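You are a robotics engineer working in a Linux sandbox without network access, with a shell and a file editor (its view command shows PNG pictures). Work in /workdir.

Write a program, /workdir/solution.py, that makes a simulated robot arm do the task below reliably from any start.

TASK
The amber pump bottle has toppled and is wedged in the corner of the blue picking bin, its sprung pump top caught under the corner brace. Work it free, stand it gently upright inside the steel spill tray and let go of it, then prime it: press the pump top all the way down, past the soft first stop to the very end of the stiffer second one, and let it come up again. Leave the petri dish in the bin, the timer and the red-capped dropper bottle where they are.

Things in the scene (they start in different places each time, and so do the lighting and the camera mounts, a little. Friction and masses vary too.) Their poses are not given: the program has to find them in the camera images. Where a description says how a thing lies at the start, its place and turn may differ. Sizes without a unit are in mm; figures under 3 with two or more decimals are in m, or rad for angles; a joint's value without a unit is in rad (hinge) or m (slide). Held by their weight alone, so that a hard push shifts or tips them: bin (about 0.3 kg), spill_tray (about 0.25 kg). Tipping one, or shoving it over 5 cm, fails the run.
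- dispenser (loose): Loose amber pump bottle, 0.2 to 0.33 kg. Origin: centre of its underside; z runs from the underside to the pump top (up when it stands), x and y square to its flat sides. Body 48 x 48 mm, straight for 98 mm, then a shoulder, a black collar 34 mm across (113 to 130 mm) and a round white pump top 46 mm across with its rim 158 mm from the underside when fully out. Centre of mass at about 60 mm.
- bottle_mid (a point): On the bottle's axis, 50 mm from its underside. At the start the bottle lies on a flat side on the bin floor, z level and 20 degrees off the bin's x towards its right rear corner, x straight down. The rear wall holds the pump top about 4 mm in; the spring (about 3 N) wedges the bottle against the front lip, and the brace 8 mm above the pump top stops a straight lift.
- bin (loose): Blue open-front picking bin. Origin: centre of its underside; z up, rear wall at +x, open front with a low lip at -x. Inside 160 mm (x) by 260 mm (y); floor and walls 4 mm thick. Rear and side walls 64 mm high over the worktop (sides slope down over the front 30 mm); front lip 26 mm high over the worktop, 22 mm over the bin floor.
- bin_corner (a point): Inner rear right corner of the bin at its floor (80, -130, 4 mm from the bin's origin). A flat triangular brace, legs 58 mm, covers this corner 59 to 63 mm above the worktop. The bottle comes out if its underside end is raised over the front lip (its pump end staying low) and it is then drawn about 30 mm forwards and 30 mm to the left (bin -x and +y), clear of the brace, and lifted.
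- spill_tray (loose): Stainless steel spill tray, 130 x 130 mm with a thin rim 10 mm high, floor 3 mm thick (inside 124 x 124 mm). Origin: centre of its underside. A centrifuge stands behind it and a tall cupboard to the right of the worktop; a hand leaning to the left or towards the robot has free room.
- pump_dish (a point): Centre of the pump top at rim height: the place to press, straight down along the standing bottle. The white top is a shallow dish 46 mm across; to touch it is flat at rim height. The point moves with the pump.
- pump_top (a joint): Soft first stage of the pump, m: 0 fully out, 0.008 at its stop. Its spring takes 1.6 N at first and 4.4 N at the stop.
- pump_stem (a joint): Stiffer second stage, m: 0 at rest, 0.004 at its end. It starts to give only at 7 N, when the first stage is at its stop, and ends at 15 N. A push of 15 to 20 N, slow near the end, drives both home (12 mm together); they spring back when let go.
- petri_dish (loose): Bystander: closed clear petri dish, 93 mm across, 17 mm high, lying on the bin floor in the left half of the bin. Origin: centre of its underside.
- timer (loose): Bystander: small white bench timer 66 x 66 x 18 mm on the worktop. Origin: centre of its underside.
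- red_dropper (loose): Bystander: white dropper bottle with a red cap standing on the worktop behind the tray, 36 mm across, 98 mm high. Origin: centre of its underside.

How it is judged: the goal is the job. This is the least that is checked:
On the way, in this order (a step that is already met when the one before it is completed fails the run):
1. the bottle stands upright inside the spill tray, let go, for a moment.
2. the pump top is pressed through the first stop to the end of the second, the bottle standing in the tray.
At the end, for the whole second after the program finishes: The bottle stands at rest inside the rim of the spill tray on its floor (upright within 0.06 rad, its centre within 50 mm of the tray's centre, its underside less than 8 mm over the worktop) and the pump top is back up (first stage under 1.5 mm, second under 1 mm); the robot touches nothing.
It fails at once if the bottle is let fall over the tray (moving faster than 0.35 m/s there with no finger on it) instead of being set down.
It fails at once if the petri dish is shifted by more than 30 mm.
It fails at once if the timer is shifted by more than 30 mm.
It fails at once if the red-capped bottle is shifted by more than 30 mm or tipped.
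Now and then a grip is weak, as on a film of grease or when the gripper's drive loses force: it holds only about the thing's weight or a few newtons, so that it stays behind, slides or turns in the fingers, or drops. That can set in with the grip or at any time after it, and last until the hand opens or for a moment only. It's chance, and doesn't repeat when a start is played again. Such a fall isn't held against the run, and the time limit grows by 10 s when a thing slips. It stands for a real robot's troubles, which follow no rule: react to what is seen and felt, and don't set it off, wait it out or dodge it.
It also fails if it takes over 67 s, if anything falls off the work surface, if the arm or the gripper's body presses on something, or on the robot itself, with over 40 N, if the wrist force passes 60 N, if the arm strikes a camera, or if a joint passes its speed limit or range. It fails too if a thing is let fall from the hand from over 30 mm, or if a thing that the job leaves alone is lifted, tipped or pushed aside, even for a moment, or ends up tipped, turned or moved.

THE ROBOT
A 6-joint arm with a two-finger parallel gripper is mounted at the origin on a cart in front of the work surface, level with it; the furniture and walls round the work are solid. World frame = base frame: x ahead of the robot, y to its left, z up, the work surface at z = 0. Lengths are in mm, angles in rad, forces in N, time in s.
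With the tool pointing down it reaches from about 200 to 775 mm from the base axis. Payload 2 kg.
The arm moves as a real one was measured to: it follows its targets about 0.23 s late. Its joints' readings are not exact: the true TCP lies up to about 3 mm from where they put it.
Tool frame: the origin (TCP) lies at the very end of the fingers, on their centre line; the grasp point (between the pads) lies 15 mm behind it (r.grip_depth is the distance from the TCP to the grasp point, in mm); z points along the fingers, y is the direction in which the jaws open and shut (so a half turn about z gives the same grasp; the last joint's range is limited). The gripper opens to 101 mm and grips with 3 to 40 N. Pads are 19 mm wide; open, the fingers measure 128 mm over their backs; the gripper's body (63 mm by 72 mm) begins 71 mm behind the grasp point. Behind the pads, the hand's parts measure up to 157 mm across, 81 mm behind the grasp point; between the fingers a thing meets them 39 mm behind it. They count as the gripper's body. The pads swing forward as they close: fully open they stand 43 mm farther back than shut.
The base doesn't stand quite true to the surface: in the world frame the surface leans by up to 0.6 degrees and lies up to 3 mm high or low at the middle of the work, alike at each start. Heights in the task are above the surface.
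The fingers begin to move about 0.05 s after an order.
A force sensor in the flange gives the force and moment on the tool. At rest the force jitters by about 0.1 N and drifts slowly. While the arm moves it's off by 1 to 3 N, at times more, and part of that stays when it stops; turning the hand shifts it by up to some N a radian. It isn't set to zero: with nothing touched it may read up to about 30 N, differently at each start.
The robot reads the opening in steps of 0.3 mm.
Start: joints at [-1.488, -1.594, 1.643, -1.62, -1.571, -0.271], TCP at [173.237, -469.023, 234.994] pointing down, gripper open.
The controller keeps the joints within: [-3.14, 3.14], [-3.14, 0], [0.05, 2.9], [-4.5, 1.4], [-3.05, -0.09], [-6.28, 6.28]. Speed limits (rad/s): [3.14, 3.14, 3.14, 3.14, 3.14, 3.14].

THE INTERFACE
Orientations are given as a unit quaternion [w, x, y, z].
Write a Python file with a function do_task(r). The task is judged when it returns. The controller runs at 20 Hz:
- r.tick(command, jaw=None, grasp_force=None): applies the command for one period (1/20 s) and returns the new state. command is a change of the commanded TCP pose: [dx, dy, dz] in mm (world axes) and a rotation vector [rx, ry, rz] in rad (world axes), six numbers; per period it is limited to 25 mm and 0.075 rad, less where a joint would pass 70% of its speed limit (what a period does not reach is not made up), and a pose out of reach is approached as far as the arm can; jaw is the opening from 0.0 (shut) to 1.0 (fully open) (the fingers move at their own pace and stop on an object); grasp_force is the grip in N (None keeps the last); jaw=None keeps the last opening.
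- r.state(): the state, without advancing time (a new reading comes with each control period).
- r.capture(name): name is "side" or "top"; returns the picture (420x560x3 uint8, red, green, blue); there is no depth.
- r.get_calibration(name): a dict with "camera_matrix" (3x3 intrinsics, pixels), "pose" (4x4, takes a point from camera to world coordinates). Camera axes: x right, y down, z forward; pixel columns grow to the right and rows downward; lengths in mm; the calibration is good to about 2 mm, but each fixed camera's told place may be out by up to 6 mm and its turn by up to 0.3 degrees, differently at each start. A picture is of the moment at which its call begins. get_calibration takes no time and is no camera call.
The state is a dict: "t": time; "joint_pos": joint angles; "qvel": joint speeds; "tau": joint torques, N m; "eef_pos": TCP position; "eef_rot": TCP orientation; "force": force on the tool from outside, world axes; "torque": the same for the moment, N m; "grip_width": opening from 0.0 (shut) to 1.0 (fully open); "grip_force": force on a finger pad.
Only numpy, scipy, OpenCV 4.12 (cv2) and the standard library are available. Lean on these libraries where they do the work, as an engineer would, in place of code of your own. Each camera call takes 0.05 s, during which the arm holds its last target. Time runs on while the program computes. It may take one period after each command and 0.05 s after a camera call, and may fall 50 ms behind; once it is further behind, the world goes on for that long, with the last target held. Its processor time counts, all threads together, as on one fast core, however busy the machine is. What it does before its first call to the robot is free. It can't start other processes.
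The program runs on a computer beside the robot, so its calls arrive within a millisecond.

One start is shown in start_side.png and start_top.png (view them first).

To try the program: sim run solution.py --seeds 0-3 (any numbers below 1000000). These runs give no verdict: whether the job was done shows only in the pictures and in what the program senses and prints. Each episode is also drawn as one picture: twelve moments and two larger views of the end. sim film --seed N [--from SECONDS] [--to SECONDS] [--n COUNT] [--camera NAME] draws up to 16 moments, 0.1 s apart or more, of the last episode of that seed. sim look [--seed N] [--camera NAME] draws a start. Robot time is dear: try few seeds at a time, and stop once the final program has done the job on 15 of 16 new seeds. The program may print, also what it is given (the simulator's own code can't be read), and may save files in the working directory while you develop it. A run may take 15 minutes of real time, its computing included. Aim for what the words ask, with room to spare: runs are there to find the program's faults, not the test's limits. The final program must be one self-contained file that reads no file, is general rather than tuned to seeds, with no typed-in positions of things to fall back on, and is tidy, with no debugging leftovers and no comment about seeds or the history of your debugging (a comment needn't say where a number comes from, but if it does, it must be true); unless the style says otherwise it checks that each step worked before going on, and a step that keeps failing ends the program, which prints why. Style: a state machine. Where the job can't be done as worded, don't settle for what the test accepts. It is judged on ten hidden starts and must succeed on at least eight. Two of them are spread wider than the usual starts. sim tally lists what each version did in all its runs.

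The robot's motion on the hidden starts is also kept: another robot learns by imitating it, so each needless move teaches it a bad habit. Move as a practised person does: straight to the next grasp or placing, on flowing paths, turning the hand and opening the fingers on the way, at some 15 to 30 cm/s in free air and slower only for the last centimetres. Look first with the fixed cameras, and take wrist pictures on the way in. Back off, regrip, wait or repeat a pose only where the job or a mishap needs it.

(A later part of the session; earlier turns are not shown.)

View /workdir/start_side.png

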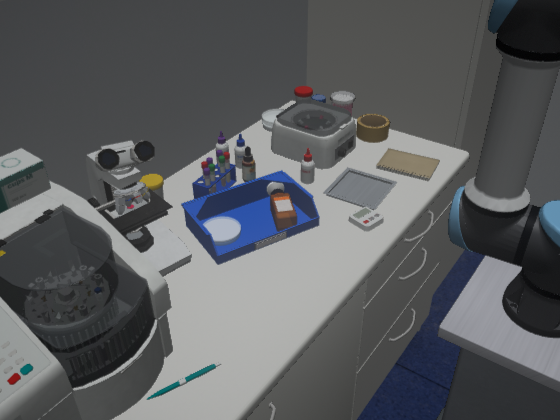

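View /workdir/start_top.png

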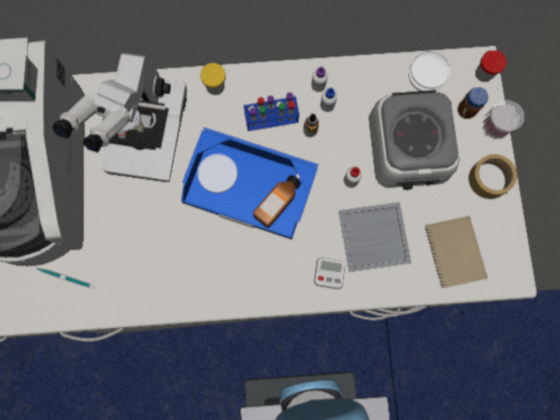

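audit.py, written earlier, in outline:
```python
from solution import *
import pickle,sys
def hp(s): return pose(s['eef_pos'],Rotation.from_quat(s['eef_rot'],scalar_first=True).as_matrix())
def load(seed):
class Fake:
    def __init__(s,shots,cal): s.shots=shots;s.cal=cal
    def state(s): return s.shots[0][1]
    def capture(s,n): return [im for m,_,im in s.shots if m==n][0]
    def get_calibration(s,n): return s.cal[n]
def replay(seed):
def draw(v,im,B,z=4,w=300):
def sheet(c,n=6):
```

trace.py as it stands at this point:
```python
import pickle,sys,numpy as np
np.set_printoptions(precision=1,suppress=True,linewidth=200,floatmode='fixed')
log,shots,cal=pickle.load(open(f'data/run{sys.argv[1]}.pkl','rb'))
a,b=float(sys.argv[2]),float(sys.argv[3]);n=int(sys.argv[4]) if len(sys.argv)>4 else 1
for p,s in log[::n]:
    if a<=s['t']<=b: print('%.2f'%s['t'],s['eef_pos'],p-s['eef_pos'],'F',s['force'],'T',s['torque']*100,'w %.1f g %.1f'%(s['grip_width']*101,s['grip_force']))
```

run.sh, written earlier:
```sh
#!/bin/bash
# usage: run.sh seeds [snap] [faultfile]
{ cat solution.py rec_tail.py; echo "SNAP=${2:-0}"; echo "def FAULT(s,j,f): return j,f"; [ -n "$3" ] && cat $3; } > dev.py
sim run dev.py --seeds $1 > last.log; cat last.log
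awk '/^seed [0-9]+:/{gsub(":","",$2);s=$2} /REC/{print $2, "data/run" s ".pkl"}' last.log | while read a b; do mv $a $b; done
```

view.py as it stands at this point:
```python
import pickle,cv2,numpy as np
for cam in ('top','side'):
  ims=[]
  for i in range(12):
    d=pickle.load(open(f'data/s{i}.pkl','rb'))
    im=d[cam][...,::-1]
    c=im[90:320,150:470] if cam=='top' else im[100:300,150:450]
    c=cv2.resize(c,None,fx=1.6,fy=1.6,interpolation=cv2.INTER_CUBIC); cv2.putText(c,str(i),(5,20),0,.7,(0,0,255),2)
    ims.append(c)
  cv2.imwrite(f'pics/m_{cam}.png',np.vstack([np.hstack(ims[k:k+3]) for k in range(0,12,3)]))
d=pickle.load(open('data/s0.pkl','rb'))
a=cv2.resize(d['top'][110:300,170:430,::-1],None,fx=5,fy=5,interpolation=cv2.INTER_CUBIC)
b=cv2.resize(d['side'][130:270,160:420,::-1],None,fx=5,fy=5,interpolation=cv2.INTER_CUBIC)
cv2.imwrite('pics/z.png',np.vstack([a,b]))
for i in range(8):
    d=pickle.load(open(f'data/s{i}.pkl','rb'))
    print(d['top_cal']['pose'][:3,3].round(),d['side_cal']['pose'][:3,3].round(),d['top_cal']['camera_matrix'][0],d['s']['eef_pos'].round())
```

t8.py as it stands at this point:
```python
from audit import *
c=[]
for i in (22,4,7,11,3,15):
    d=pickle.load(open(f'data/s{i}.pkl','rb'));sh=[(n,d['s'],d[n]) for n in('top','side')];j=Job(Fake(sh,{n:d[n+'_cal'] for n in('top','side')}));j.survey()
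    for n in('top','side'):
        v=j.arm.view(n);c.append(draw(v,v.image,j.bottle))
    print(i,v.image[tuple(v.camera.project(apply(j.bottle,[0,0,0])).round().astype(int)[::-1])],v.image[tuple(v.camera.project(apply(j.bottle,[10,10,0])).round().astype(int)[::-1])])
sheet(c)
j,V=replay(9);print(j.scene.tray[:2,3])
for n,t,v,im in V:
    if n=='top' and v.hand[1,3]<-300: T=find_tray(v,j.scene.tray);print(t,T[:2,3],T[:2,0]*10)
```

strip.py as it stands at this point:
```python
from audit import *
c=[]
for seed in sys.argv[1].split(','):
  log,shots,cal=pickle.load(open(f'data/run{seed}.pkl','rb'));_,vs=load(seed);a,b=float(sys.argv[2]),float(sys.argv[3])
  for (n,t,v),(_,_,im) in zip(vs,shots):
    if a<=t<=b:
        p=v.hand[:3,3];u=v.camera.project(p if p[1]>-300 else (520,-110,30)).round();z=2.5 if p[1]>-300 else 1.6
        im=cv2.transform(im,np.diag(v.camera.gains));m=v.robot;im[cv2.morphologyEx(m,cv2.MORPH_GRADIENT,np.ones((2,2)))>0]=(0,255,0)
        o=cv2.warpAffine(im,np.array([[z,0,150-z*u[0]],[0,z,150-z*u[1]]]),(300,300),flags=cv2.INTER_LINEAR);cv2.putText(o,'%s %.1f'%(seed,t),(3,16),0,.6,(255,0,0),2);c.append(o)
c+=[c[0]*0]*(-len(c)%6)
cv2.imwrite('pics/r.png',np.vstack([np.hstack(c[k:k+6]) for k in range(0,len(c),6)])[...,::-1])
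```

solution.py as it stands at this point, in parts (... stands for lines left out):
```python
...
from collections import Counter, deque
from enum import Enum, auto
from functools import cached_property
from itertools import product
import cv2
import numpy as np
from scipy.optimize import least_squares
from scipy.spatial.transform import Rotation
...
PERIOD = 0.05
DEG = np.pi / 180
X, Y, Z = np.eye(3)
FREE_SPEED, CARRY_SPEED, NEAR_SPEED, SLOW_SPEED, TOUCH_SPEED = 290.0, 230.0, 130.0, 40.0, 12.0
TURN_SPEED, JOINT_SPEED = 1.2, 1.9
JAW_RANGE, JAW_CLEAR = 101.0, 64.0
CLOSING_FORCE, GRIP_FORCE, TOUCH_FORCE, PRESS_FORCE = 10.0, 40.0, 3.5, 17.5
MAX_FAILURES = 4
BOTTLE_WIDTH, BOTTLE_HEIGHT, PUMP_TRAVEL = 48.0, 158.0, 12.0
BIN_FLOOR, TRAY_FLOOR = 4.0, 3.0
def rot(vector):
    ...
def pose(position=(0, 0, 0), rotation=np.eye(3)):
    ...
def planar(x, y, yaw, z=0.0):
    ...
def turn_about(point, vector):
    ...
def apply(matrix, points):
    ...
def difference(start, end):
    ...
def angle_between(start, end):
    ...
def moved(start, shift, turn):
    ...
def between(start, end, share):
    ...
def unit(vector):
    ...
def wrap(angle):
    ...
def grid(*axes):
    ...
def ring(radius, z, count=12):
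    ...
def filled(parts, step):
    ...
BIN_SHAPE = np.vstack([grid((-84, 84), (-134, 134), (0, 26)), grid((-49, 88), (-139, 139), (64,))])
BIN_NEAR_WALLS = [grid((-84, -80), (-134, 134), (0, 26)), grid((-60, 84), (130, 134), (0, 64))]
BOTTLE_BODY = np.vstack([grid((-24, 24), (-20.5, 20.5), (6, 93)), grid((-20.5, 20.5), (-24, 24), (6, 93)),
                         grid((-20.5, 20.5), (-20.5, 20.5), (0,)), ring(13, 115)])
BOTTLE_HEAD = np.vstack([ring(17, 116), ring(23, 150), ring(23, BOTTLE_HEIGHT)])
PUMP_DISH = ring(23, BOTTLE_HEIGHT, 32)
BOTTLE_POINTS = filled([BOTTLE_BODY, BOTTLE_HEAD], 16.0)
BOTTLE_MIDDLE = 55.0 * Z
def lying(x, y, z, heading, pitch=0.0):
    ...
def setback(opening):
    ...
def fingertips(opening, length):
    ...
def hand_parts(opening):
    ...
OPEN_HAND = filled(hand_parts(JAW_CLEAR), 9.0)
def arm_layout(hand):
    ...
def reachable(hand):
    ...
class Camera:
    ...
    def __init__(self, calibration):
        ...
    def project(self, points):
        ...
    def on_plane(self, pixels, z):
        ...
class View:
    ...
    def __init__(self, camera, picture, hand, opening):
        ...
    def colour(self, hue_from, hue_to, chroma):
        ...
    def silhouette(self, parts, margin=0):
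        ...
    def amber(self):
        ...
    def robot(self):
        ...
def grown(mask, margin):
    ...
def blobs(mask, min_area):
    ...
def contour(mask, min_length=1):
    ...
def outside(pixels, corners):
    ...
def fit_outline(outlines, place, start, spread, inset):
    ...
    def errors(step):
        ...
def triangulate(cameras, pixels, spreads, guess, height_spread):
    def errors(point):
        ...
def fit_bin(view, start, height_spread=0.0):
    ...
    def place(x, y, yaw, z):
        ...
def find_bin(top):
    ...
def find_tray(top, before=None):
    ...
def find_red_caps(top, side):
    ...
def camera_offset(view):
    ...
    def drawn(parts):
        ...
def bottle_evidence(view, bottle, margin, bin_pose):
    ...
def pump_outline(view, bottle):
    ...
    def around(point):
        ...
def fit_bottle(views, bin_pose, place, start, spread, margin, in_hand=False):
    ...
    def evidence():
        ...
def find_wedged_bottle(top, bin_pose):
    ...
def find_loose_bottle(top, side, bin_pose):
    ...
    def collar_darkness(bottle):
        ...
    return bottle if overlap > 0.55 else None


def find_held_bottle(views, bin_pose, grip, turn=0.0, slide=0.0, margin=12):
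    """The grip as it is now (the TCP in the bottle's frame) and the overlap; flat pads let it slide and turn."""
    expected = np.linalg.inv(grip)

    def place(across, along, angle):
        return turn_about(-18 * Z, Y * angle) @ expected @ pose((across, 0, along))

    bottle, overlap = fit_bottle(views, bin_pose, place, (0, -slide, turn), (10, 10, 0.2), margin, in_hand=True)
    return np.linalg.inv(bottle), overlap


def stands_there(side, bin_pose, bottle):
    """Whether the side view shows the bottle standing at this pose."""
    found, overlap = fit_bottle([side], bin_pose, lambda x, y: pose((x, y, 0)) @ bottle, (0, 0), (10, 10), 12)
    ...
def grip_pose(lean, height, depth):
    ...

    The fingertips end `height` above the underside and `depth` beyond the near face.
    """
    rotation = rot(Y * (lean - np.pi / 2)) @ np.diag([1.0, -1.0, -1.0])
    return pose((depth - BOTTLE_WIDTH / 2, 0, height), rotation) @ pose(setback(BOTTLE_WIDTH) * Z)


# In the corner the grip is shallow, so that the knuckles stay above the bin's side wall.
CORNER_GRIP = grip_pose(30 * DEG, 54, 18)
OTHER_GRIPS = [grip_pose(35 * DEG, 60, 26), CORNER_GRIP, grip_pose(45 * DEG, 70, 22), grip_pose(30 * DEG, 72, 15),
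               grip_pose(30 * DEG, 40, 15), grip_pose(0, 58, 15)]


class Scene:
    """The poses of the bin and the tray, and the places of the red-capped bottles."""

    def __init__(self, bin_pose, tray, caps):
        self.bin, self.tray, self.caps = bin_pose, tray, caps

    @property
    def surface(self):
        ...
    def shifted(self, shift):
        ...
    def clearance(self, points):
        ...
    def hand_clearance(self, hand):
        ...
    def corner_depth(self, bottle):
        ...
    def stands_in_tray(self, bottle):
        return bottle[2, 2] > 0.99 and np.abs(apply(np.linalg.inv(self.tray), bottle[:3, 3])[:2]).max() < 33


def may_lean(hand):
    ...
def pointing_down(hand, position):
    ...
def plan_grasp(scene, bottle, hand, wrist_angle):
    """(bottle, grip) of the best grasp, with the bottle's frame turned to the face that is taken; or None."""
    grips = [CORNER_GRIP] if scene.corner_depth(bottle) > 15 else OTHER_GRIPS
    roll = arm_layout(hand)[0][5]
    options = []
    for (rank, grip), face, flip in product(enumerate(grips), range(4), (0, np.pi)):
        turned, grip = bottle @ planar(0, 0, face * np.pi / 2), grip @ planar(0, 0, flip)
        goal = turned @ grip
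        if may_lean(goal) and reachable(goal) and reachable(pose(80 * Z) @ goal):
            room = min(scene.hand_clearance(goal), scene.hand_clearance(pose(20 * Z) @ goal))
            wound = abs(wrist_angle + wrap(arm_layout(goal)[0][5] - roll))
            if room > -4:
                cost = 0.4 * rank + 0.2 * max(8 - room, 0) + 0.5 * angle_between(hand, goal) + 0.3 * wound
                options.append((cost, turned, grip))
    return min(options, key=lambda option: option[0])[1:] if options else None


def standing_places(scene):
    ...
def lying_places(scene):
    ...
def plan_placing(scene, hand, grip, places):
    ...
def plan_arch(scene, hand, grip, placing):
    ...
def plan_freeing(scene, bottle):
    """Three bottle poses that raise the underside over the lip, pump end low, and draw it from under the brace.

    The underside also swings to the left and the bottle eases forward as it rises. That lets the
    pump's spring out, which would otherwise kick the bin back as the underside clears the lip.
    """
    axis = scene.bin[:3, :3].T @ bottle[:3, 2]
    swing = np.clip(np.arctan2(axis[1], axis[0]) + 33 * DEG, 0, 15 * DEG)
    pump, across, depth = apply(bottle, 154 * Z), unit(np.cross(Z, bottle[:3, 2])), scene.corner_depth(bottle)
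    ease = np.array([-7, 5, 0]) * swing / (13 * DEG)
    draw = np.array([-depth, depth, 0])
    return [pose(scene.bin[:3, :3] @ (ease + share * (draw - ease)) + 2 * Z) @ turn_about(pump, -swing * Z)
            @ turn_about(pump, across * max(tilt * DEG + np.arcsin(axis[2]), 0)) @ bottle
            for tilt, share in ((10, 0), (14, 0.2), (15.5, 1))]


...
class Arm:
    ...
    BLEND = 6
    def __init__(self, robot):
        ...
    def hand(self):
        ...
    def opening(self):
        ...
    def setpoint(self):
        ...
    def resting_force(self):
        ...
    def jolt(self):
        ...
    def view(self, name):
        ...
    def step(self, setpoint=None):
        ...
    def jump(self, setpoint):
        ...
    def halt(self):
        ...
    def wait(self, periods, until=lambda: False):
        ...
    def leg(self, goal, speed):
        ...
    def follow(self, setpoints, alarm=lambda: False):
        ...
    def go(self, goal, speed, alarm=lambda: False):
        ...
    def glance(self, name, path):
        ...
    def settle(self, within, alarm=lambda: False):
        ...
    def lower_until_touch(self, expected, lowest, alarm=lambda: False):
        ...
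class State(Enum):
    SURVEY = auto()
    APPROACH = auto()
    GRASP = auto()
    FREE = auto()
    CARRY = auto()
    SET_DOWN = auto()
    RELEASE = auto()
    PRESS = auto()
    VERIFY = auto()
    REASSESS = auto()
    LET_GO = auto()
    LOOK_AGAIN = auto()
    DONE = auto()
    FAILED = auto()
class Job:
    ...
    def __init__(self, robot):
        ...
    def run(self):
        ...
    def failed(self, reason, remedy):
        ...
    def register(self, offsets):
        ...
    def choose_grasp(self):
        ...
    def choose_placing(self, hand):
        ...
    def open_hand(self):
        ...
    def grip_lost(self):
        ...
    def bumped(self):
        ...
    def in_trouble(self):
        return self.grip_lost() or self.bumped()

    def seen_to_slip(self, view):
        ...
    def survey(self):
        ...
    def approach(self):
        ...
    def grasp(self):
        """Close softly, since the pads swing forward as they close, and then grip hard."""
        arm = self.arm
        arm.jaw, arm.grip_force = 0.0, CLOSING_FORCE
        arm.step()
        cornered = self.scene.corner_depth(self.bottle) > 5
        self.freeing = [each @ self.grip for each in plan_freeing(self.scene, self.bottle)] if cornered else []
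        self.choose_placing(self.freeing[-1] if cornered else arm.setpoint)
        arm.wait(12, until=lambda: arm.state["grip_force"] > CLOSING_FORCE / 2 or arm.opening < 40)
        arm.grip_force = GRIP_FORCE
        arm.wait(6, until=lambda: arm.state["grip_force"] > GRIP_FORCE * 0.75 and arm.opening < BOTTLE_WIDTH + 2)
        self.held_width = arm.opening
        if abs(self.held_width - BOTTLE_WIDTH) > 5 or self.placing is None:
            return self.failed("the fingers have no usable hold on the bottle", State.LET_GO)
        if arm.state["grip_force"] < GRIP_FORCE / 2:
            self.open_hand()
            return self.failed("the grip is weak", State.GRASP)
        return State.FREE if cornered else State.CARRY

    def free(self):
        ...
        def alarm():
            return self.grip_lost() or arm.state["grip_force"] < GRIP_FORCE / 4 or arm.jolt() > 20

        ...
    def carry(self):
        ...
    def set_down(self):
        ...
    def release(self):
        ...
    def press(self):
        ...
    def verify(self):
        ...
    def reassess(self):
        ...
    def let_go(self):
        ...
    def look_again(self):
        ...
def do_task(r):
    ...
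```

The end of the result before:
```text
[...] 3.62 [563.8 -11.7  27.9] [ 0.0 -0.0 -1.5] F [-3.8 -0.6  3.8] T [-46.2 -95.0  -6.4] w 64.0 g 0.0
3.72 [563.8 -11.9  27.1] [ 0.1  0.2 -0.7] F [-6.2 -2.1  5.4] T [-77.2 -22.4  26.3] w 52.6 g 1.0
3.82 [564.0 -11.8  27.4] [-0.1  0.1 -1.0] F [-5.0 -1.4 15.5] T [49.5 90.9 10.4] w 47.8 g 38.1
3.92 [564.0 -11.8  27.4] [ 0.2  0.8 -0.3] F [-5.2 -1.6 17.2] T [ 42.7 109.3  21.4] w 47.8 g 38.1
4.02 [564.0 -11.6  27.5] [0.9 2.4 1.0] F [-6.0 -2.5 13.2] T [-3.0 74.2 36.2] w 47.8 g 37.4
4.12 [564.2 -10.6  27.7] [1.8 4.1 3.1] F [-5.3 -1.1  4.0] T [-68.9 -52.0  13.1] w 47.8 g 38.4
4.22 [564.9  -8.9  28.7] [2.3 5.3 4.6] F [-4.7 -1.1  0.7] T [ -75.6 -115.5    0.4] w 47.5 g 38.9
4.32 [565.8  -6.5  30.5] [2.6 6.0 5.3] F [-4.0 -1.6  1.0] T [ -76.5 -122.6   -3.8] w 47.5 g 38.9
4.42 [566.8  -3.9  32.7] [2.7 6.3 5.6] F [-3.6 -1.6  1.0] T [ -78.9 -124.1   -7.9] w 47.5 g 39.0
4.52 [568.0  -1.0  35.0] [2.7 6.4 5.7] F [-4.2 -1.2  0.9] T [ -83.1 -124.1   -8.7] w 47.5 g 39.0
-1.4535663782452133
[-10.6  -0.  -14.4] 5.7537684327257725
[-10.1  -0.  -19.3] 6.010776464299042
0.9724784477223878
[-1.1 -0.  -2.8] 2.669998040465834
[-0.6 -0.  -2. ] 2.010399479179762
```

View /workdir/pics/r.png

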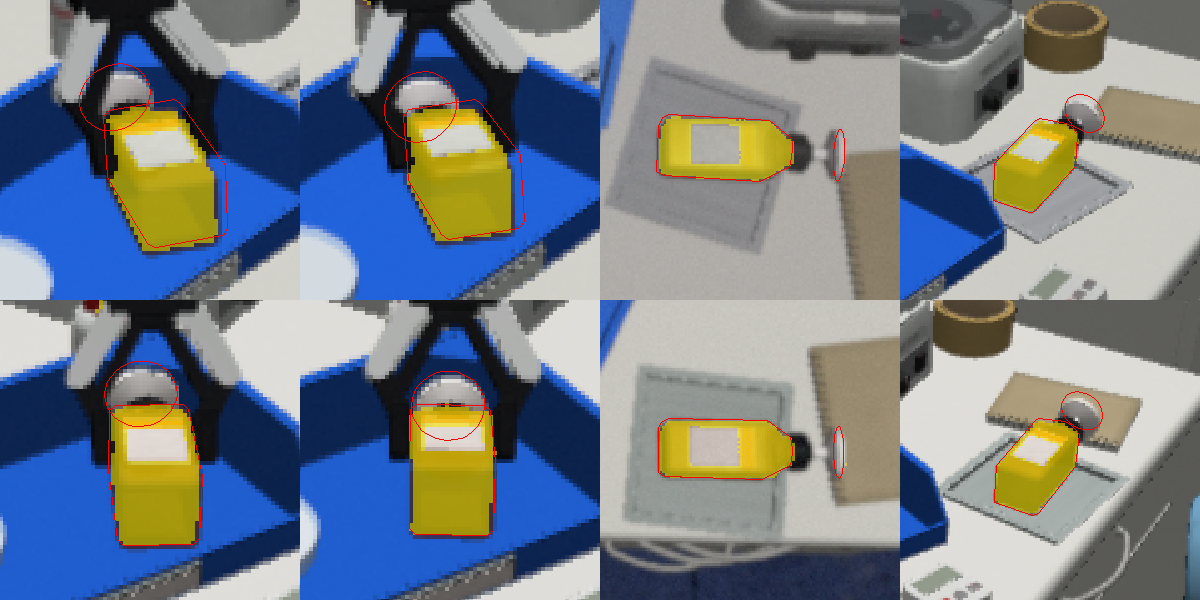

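```bash
cd /workdir; python3 - <<'E'
s=open('solution.py').read()
def rep(a,b):
    global s
    assert s.count(a)==1,(a,s.count(a)); s=s.replace(a,b)
rep('''    def place(across, along, angle):
        return turn_about(-18 * Z, Y * angle) @ expected @ pose((across, 0, along))

    bottle, overlap = fit_bottle(views, bin_pose, place, (0, -slide, turn), (10, 10, 0.2), margin, in_hand=True)
''','''    def place(across, sideways, along, angle):
        return turn_about(-18 * Z, Y * angle) @ expected @ pose((across, sideways, along))

    bottle, overlap = fit_bottle(views, bin_pose, place, (0, 0, -slide, turn), (8, 2, 8, 0.2), margin, in_hand=True)
    bottle[1, 3] = 0.0      # the jaws centre it: what is seen sideways is the cameras' error
''')
rep('''        return self.grip_lost() or self.bumped()
''','''        return self.grip_lost() or self.arm.jolt() > 20
''')
rep('''self.grip_lost() or arm.state["grip_force"] < GRIP_FORCE / 4 or arm.jolt() > 20''','''self.in_trouble() or arm.state["grip_force"] < GRIP_FORCE / 4''')
rep("if room > -4:","if room > -6:")
open('solution.py','w').write(s)
E
cat > t9.py <<'E'
from audit import *
rng=np.random.default_rng(0);home=hp(pickle.load(open('data/s0.pkl','rb'))['s']);n=0;bad=Counter();minb=[]
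while n<400:
    B=planar(rng.uniform(450,660),rng.uniform(0,290),rng.uniform(-45,45)*DEG);T=planar(rng.uniform(390,680),rng.uniform(-260,-40),rng.uniform(0,1.5))
    P=apply(np.linalg.inv(B)@T,filled([grid((-72,72),(-72,72),(0,))],9))
    if ((abs(P[:,0])<90)&(abs(P[:,1])<141)).any() or (T[0,3]>550 and T[1,3]<-110): continue
    n+=1;sc=Scene(B,T,[]);b=B@planar(-72,-54,-20*DEG,28)@pose(rotation=rot(Y*np.pi/2));g=plan_grasp(sc,b,home,-.27);tag=None
    if g is None: tag='grasp'
    else:
        b,g=g;fr=[e@g for e in plan_freeing(sc,b)];bend=min(arm_layout(e)[0][2] for e in fr)
        if bend<.2: tag='free'
        else:
            p=plan_placing(sc,fr[-1],g,standing_places(sc))
            if p is None: tag='place' if plan_placing(sc,fr[-1],g,lying_places(sc)) is None else 'laydown'
            else:
                a1,a2=plan_arch(sc,fr[-1],g,p);top=T[:3,3]+186*Z
                Q=np.array([arm_layout(between(u,v,k))[0] for u,v in((fr[-1],a1),(a1,a2),(a2,p),(p,pointing_down(p,top))) for k in np.linspace(0,1,12)])
                if Q[:,2].min()<.15 or Q[:,2].max()>2.8 or Q[:,3].min()<-4.42 or Q[:,4].max()>-.25 or Q[:,4].min()<-2.9: tag='path';print(Q.min(0),Q.max(0))
    bad[tag]+=1
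    if tag: print(tag,B[:2,3],'%.0f'%(np.arctan2(B[1,0],B[0,0])/DEG),T[:2,3])
print(bad)
for i in range(24):
    d=pickle.load(open(f'data/s{i}.pkl','rb'));j=Job(Fake([(n,d['s'],d[n]) for n in('top','side')],{n:d[n+'_cal'] for n in('top','side')}));j.survey()
    print('%.2f'%min(arm_layout(e@j.grip)[0][2] for e in plan_freeing(j.scene,j.bottle)),end=' ')
E
python3 t9.py
```

```text
free [649.3 133.4] 23 [ 534.3 -143.6]
free [648.2  36.8] 33 [ 407.2 -176.2]
free [653.8  20.7] 25 [ 527.9 -231.4]
free [650.8 207.8] 37 [663.3 -83.5]
free [647.6 159.7] 38 [487.6 -91.8]
free [639.7 259.4] 34 [ 470.8 -170.6]
free [656.6  13.7] 30 [ 437.5 -145.8]
free [640.6   2.3] 43 [ 433.3 -209.2]
free [658.9 228.3] 16 [ 468.2 -217.9]
free [646.1 186.1] 35 [497.2 -40.7]
free [631.2 110.6] 36 [ 481.  -113.8]
free [659.8  73.5] 26 [ 502.2 -245. ]
free [625.9 226.6] 42 [ 473.9 -129.8]
free [649.9  37.2] 25 [ 397.2 -214.3]
free [642.6   6.8] 42 [ 423.2 -165.3]
free [649.8 244.5] 22 [613.4 -88.8]
free [656.1   1.1] 24 [ 515.5 -109.6]
free [636.6 214.6] 25 [ 417.4 -125.8]
free [595.9 270.8] 39 [ 465.8 -242.4]
free [645.4 259.7] 28 [ 568.2 -107.5]
grasp [656.8 202.3] 36 [ 391.1 -250.9]
Counter({None: 379, 'free': 20, 'grasp': 1})
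1.68 1.02 1.26 1.26 1.58 1.28 1.27 1.41 0.86 1.28 1.31 1.73 1.41 1.04 1.15 1.13 1.34 0.87 1.14 1.53 1.17 1.23 1.20 0.93
```

```bash
cd /workdir; python3 - <<'E'
import re
s=open('solution.py').read()
def rep(a,b):
    global s
    assert s.count(a)==1,(a,s.count(a)); s=s.replace(a,b)
a=s.index('# In the corner the grip is shallow');b=s.index('class Scene')
s=s[:a]+'''# (extra cost, grip). In the corner the grip is shallow, so that the knuckles stay above the bin's side
# wall, and the steeper ones serve only where the arm can't reach far enough to lean the hand.
CORNER_GRIPS = [(cost, grip_pose(lean * DEG, 54, 18)) for cost, lean in ((0, 30), (3, 22), (6, 10))]
OTHER_GRIPS = [(0.4 * rank, grip_pose(lean * DEG, height, depth)) for rank, (lean, height, depth) in enumerate(
    ((35, 60, 26), (30, 54, 18), (45, 70, 22), (30, 72, 15), (30, 40, 15), (0, 58, 15)))]


'''+s[b:]
a=s.index('    grips = [CORNER_GRIP]');b=s.index('            room = min(scene.hand_clearance(goal)')
s=s[:a]+'''    grips = CORNER_GRIPS if scene.corner_depth(bottle) > 15 else OTHER_GRIPS
    roll = arm_layout(hand)[0][5]
    options = []
    for (extra, grip), face, flip in product(grips, range(4), (0, np.pi)):
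        turned, grip = bottle @ planar(0, 0, face * np.pi / 2), grip @ planar(0, 0, flip)
        goal = turned @ grip
        way = [turned, pose(80 * Z) @ turned] + plan_freeing(scene, turned)
        if may_lean(goal) and all(reachable(each @ grip) for each in way):
'''+s[b:]
rep("cost = 0.4 * rank + 0.2","cost = extra + 0.2")
rep('''    axis = scene.bin[:3, :3].T @ bottle[:3, 2]
''','''    depth = scene.corner_depth(bottle)
    if depth < 5:
        return []
    axis = scene.bin[:3, :3].T @ bottle[:3, 2]
''')
rep("    pump, across, depth = apply(bottle, 154 * Z), unit(np.cross(Z, bottle[:3, 2])), scene.corner_depth(bottle)","    pump, across = apply(bottle, 154 * Z), unit(np.cross(Z, bottle[:3, 2]))")
rep('''    """Three bottle poses that raise the underside over the lip, pump end low, and draw it from under the brace.

    The underside''','''    """Three bottle poses that raise the underside over the lip, pump end low, and draw it from under the brace.

    There are none if the bottle is not caught in the corner.

    The underside''')
rep('''        cornered = self.scene.corner_depth(self.bottle) > 5
        self.freeing = [each @ self.grip for each in plan_freeing(self.scene, self.bottle)] if cornered else []
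        self.choose_placing(self.freeing[-1] if cornered else arm.setpoint)
''','''        self.freeing = [each @ self.grip for each in plan_freeing(self.scene, self.bottle)]
        self.choose_placing(self.freeing[-1] if self.freeing else arm.setpoint)
''')
rep("State.FREE if cornered","State.FREE if self.freeing")
rep("np.abs(apply(np.linalg.inv(self.tray), bottle[:3, 3])[:2]).max() < 33","np.linalg.norm(bottle[:2, 3] - self.tray[:2, 3]) < 33")
s=re.sub(r'\n +print\("(slip\?|offsets|held\?|down|press|reassess|look)",[^\n]*','',s)
open('solution.py','w').write(s)
E
grep -n print solution.py; awk 'length>120{print FILENAME": "FNR}' solution.py; python3 t9.py | tail -25 | sed 's/ \[.*//' | sort | uniq -c
cat > check.py <<'E'
from audit import *
c=[]
for seed in sys.argv[1:]:
    log,shots,cal=pickle.load(open(f'data/run{seed}.pkl','rb'));j,V=replay(seed);S=[s for _,s in log]
    t0,s0,t1,s1=V[0][2],V[1][2],V[-2][2],V[-1][2]
    b1=fit_bin(t1,j.scene.bin);D=np.linalg.inv(j.scene.bin)@b1
    z=np.array([s['eef_pos'][2] for s in S]);F=np.array([s['force'][2] for s in S]);w=np.array([s['grip_width'] for s in S])*101
    k=len(z)-70+z[-70:].argmin();pre=[i for i in range(k-45,k) if z[i]>z[k]+14 and w[i]<3];f0=F[pre].mean();touch=max(i for i in range(k) if F[i]-f0<1.2)
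    B,o=fit_bottle([s1],b1,lambda x,y:pose((x,y,0))@planar(*S[k]['eef_pos'][:2],0.6,j.scene.surface+1.5),(0,0),(10,10),12)
    B,o=max([fit_bottle([s1,t1],b1,planar,(*S[k]['eef_pos'][:2],a,j.scene.surface+1.5),(10,10,.4,1),12) for a in(0,.5,1)],key=lambda f:f[1])
    held=[(V[i][2],V[i+1][2]) for i in range(6,len(V)-3) if V[i][0]=='top'];g,ov=find_held_bottle(held[0],j.scene.bin,j.grip)
    print(seed,'surf %.1f'%j.scene.surface,'bin',D[:2,3],'dish',dish(t1,b1)-dish(t0,j.scene.bin),'| bottle-tray',B[:2,3]-j.scene.tray[:2,3],'ov %.2f'%o,'press off',B[:2,3]-S[k]['eef_pos'][:2],'peak %.1f travel %.1f zend %.1f'%(F[k-8:k+6].max()-f0,z[touch]-z[k],z[k]),'| slip',[round(float(np.linalg.norm(np.subtract(*[v.camera.project(apply(v.hand@np.linalg.inv(e),[0*Z,90*Z])) for e in(j.grip,find_held_bottle([v],j.scene.bin,j.grip)[0])]),axis=1).max()),1) for _,_,v,_ in V[4:6]],'held %.2f %.0f %.1f'%(ov,np.linalg.norm(g[:3,3]-j.grip[:3,3]),angle_between(g,j.grip)/DEG))
    for x in(V[1],V[-1]):
        im=cv2.resize(x[3][85:305,150:450],None,fx=1.4,fy=1.4);cv2.putText(im,seed,(3,18),0,.6,(255,0,0),2);c.append(im)
sheet(c,4)
E
./run.sh 100-103; python3 check.py 100 101 102 103
python3 - <<'E'
import pickle,numpy as np
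log,_,_=pickle.load(open('/workdir/data/run100.pkl','rb'));t=np.array([s['t'] for _,s in log]);p=np.array([s['eef_pos'] for _,s in log]);v=np.linalg.norm(np.diff(p,axis=0),axis=1)/np.diff(t)
print(' '.join('%.1f:%.0f'%(a,b) for a,b in zip(t[1::3],v[::3])))
E
```

View /workdir/pics/r.png

```text
814:        print(f"{self.arm.state['t']:.1f} s, {self.state.name}: {reason}")
817:        print(f"Giving up: {self.state.name} keeps failing.")
1024:            print("The bottle stands in the tray, primed.")
solution.py: 433
solution.py: 464
      1 1.68 1.02 1.26 1.26 1.58 1.28 1.27 1.41 0.86 1.28 1.31 1.73 1.41 1.04 1.15 1.13 1.34 0.87 1.14 1.53 1.17 1.23 1.20 0.93 
      1 Counter({None: 398, 'laydown': 2})
      2 laydown
seed 100: ran (14.87 s, 0.07 s of it while the program computed)
  peaks (forces smoothed over 0.04 s; joint_speed as a share of its limit): {'wrist_N': 19.91, 'joint_speed': 0.52}
  printed:
    The bottle stands in the tray, primed.
    REC data/r734170282.pkl
seed 101: ran (19.3 s, 0.3 s of it while the program computed)
  peaks (forces smoothed over 0.04 s; joint_speed as a share of its limit): {'wrist_N': 19.5, 'joint_speed': 0.58}
  printed:
    11.2 s, RELEASE: the bottle does not stand where it was put
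    The bottle stands in the tray, primed.
    REC data/r220954443.pkl
seed 102: ran (14.84 s, 0.09 s of it while the program computed)
  peaks (forces smoothed over 0.04 s; joint_speed as a share of its limit): {'wrist_N': 20.06, 'joint_speed': 0.56}
  printed:
    The bottle stands in the tray, primed.
    REC data/r702979055.pkl
seed 103: ran (15.03 s, 0.08 s of it while the program computed)
  peaks (forces smoothed over 0.04 s; joint_speed as a share of its limit): {'wrist_N': 19.7, 'joint_speed': 0.59}
  printed:
    The bottle stands in the tray, primed.
    REC data/r209455153.pkl
seed 100 drawn, picture: /workdir/pics/film_46_100.png
seed 101 drawn, picture: /workdir/pics/film_46_101.png
seed 102 drawn, picture: /workdir/pics/film_46_102.png
seed 103 drawn, picture: /workdir/pics/film_46_103.png
4 run
0.3:3 0.4:65 0.6:181 0.7:255 0.9:279 1.0:286 1.2:287 1.3:287 1.5:287 1.6:287 1.8:287 1.9:288 2.1:288 2.2:282 2.4:264 2.5:246 2.8:215 2.9:246 3.1:189 3.2:137 3.4:126 3.5:110 3.7:82 3.8:45 4.0:16 4.1:3 4.3:0 4.4:7 4.6:24 4.7:35 4.9:39 5.0:40 5.2:40 5.4:43 5.5:59 5.7:69 5.9:80 6.0:143 6.2:130 6.3:127 6.5:155 6.6:168 6.8:172 6.9:173 7.1:172 7.2:172 7.4:171 7.5:161 7.7:118 7.8:102 8.0:112 8.2:75 8.4:54 8.5:44 8.7:38 8.8:26 9.0:12 9.1:13 9.3:4 9.4:29 9.6:81 9.7:114 9.9:125 10.0:131 10.2:134 10.3:127 10.5:68 10.7:72 10.8:41 11.0:41 11.1:28 11.3:20 11.4:21 11.6:22 11.7:21 11.9:20 12.0:15 12.2:12 12.3:6 12.5:2 12.6:2 12.8:7 12.9:32 13.1:69 13.2:87 13.4:72
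/workdir/check.py:8: RuntimeWarning: Mean of empty slice.
  k=len(z)-70+z[-70:].argmin();pre=[i for i in range(k-45,k) if z[i]>z[k]+14 and w[i]<3];f0=F[pre].mean();touch=max(i for i in range(k) if F[i]-f0<1.2)
numpy/_core/_methods.py:144: RuntimeWarning: invalid value encountered in scalar divide
  ret = ret.dtype.type(ret / rcount)
Traceback (most recent call last):
  File "/workdir/check.py", line 8, in <module>
    k=len(z)-70+z[-70:].argmin();pre=[i for i in range(k-45,k) if z[i]>z[k]+14 and w[i]<3];f0=F[pre].mean();touch=max(i for i in range(k) if F[i]-f0<1.2)
                                                                                                                  ~~~^^^^^^^^^^^^^^^^^^^^^^^^^^^^^^^^^^^^
ValueError: max() iterable argument is empty
```

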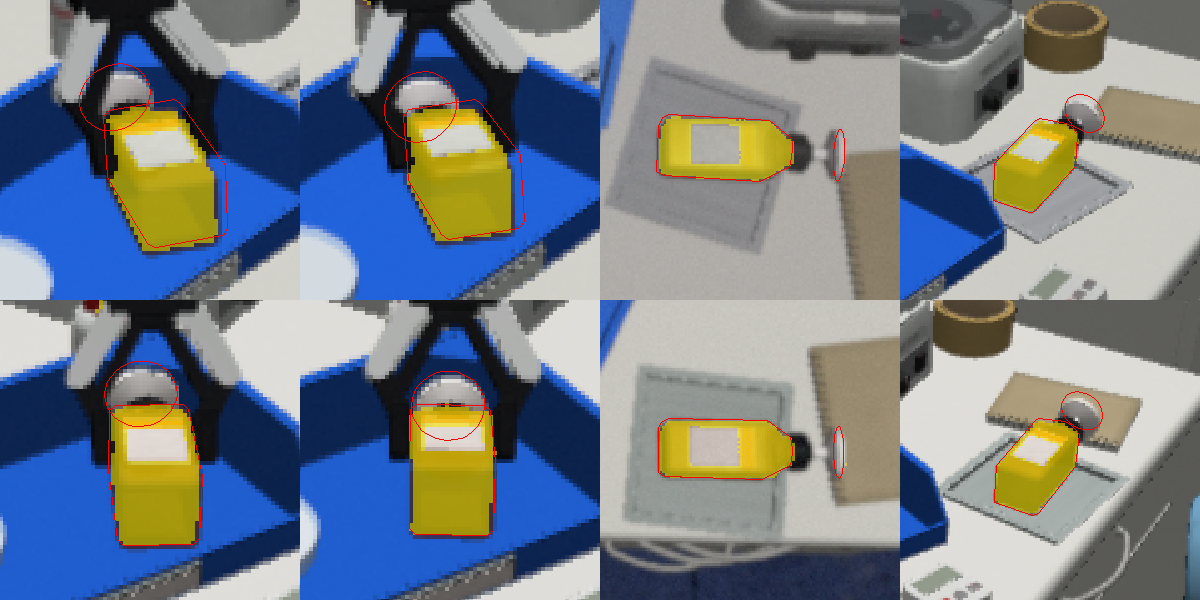

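```bash
cd /workdir; wc -l solution.py; sed -i 's/k=len(z)-70+z\[-70:\].argmin();pre=\[i for i in range(k-45,k) if z\[i\]>z\[k\]+14 and w\[i\]<3\]/k=len(z)-40+z[-40:].argmin();pre=[i for i in range(k-45,k) if z[i]>z[k]+14 and w[i]<20]/' check.py; python3 check.py 100 101 102 103; cp pics/r.png pics/c.png; python3 strip.py 101,100 8 14;  python3 trace.py 101 9.3 11.4 2
```

View /workdir/pics/r.png

```text
1082 solution.py
100 surf 0.5 bin [ 1.1 -0.5] dish [ 0.4 -0.4] | bottle-tray [4.1 6.5] ov 0.95 press off [5.2 3.6] peak 19.8 travel 10.4 zend 148.9 | slip [1.7, 1.0] held 0.96 4 0.2
101 surf 1.5 bin [ 0.9 -0.7] dish [ 0.4 -0.2] | bottle-tray [-0.   4.4] ov 0.92 press off [-1.3  2.6] peak 19.4 travel 12.7 zend 148.6 | slip [0.8, 0.9] held 0.90 7 3.2
102 surf 0.7 bin [ 1.  -0.6] dish [ 0.2 -0.2] | bottle-tray [-0.9  6.7] ov 0.90 press off [0.4 1.6] peak 19.6 travel 13.2 zend 148.4 | slip [0.6, 0.6] held 0.96 5 2.2
103 surf -0.5 bin [ 1.1 -0.3] dish [ 0.1 -0.4] | bottle-tray [-4.1  5. ] ov 0.70 press off [-7.7  6.2] peak 19.7 travel 12.7 zend 148.7 | slip [1.0, 1.0] held 0.90 8 2.1
9.32 [ 534.3 -140.7   55.7] [ 0.1 -0.1 -2.4] F [  6.8 -14.0  -9.7] T [228.1 206.8  22.4] w 47.2 g 39.6
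9.42 [ 534.3 -140.6   54.4] [ 0.1 -0.1 -2.3] F [  6.9 -14.0  -8.9] T [224.2 207.9  22.9] w 47.2 g 39.6
9.52 [ 534.6 -140.8   54.0] [-0.1  0.1  0.1] F [  5.3 -13.3   0.1] T [58.9 38.4 17.9] w 47.2 g 39.9
9.62 [ 534.5 -140.8   53.4] [-0.1  0.1  0.7] F [  6.5 -14.3  -6.6] T [177.8 147.7  23.2] w 52.2 g 0.0
9.72 [ 534.4 -140.7   53.6] [-0.1  0.1  1.4] F [  7.1 -14.1  -6.1] T [174.2 144.9  22.7] w 64.9 g 0.0
9.82 [ 534.4 -140.7   54.1] [-0.6  0.5  5.2] F [  6.7 -14.3  -5.9] T [175.4 145.3  21.7] w 65.9 g 0.0
9.92 [ 534.2 -140.5   55.7] [-1.5  1.2 11.2] F [  7.2 -15.1  -5.7] T [180.0 150.1  21.5] w 65.9 g 0.0
10.02 [ 534.1 -140.2   59.8] [-2.8  2.1 17.4] F [  6.6 -14.5  -7.1] T [178.6 146.9  20.1] w 65.9 g 0.0
10.12 [ 534.1 -139.7   66.6] [-4.2  2.8 20.9] F [  6.1 -14.4  -7.1] T [173.2 139.2  19.6] w 65.9 g 0.0
10.22 [ 534.0 -139.1   75.1] [-5.5  3.3 22.7] F [  7.3 -14.8  -7.3] T [169.5 137.0  19.0] w 65.9 g 0.0
10.32 [ 533.4 -138.3   84.4] [-6.2  3.7 23.6] F [  6.7 -13.9  -6.4] T [160.1 130.2  16.5] w 65.9 g 0.0
10.42 [ 532.3 -137.3   94.1] [-6.6  3.9 24.2] F [  5.8 -13.8  -6.0] T [154.1 120.1  12.9] w 65.9 g 0.0
10.52 [ 531.0 -136.3  104.1] [-6.7  4.0 24.5] F [  6.2 -13.7  -6.0] T [146.8 115.7  10.6] w 65.9 g 0.0
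10.62 [ 529.5 -135.1  114.2] [-6.5  4.0 24.6] F [  5.4 -12.8  -7.0] T [140.6 109.8   9.3] w 65.9 g 0.0
10.72 [ 527.9 -133.9  124.4] [-6.3  3.9 24.6] F [  5.6 -13.2  -6.2] T [132.0 103.0   7.2] w 65.9 g 0.0
10.82 [ 526.2 -132.6  134.8] [-6.0  3.9 24.5] F [  5.3 -13.2  -5.7] T [124.7  95.2   5.7] w 65.9 g 0.0
10.92 [ 524.5 -131.4  145.2] [-5.7  3.8 24.4] F [  4.9 -12.4  -5.4] T [117.4  85.0   0.3] w 65.9 g 0.0
11.02 [ 522.8 -130.1  155.6] [-4.5  2.9 23.4] F [  4.5 -12.6  -5.5] T [105.3  75.4  -2.3] w 65.9 g 0.0
11.12 [ 521.5 -129.1  165.7] [-0.2 -0.6 19.3] F [  4.3 -13.3  -4.1] T [102.3  74.2  -1.9] w 65.9 g 0.0
11.27 [ 522.1 -129.7  177.6] [ 9.6 -8.7 10.6] F [  2.5 -11.4  -3.3] T [89.4 68.7 -2.5] w 65.9 g 0.0
11.37 [ 525.9 -133.0  182.5] [  5.8 -14.7   7.9] F [  3.2 -10.6  -2.5] T [73.5 42.2 -3.8] w 64.0 g 0.0
```

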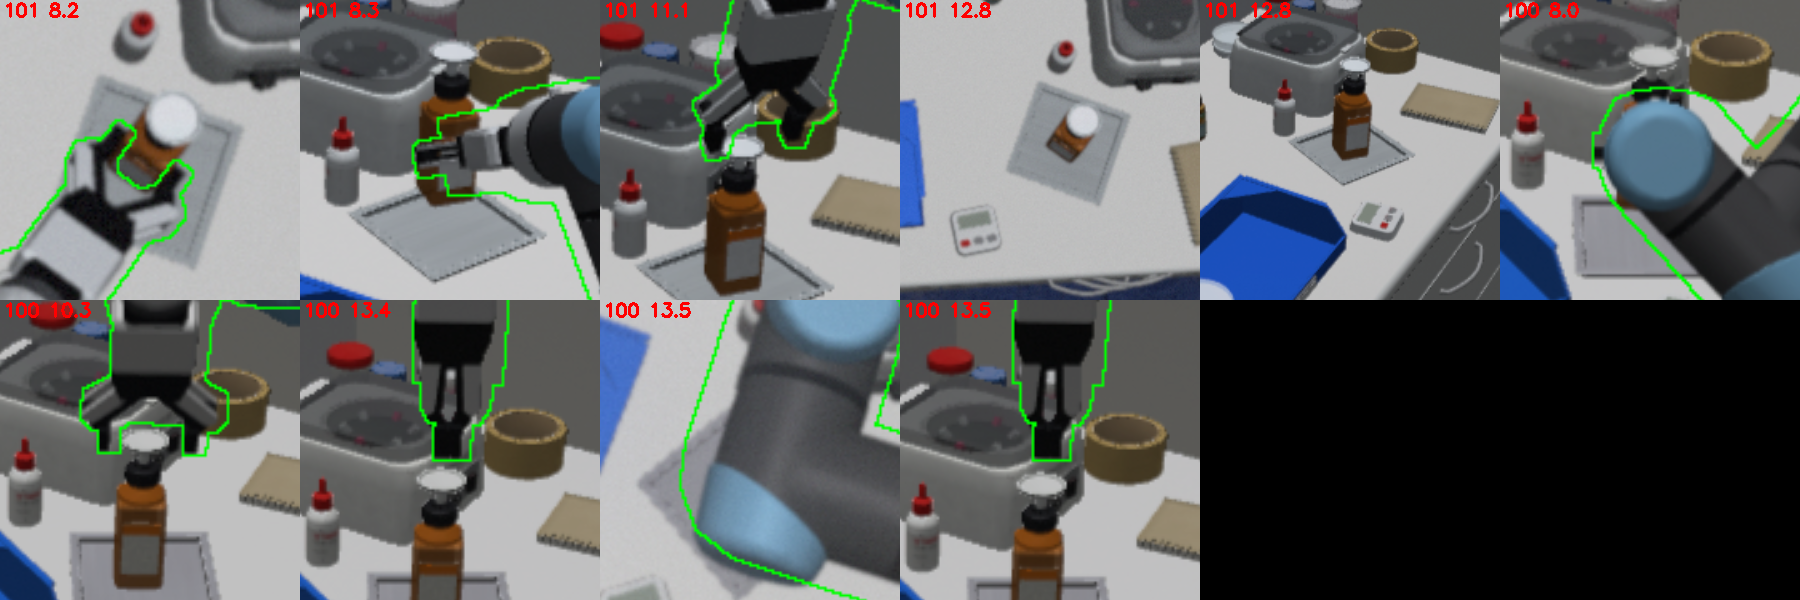

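```bash
cd /workdir; cat > t10.py <<'E'
from audit import *
c=[]
for seed in sys.argv[1:]:
    log,shots,cal=pickle.load(open(f'data/run{seed}.pkl','rb'));j,V=replay(seed);S=[s for _,s in log]
    g,ov=find_held_bottle([V[6][2],V[7][2]],j.scene.bin,j.grip)
    s=[s for s in S if V[7][1]<s['t'] and s['grip_width']*101>50][0];H=hp(s)
    nom=H@np.linalg.inv(j.grip);meas=H@np.linalg.inv(g);B=pose((*meas[:2,3],j.scene.surface+3),nom[:3,:3])
    v=V[8][2];f,o=fit_bottle([v],j.scene.bin,lambda x,y:pose((x,y,0))@B,(0,0),(10,10),12)
    print(seed,'nominal',nom[:3,3],'meas base',meas[:3,3]-nom[:3,3],'meas top',apply(meas,158*Z)-apply(nom,158*Z),'side',f[:2,3]-nom[:2,3],'%.2f'%o)
    c+=[draw(V[6][2],V[6][3],V[6][2].hand@np.linalg.inv(j.grip)),draw(V[7][2],V[7][3],V[7][2].hand@np.linalg.inv(j.grip),3),draw(v,V[8][3],f,3)]
    if V[9][0]=='top' and len(V)>12: print('   loose',find_loose_bottle(V[9][2],V[10][2],j.scene.bin)[:3,3]-nom[:3,3])
sheet(c)
E
python3 t10.py 100 101 102 103 10 12
```

View /workdir/pics/r.png

```text
100 nominal [532.2 -96.6   5.2] meas base [-1.9  3.3 -0.1] meas top [-2.2  3.8 -0.1] side [2.8 7.4] 0.94
101 nominal [ 534.5 -140.7    3. ] meas base [ 4.9 -4.1 -5.7] meas top [-2.   1.7 -6. ] side [-1.8  7.4] 0.94
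   loose [ 0.5  2.2 -2.2]
102 nominal [ 431.3 -187.8    8.5] meas base [-2.   5.5 -3.1] meas top [ 0.1 -0.2 -3.2] side [-2.7  9.1] 0.91
103 nominal [ 642.5 -103.3    2.9] meas base [ 2.6 -1.  -7.6] meas top [-2.9  1.1 -7.7] side [-5.6  7.1] 0.94
10 nominal [ 544.4 -182.1    3.4] meas base [ 2.6 -2.2 -2.1] meas top [ 0.6 -0.5 -2.1] side [0.  1.8] 0.93
12 nominal [ 524.9 -185.6    2.1] meas base [ 3.7 -3.1 -3.9] meas top [-2.4  2.  -4.1] side [-2.3  6.2] 0.92
```

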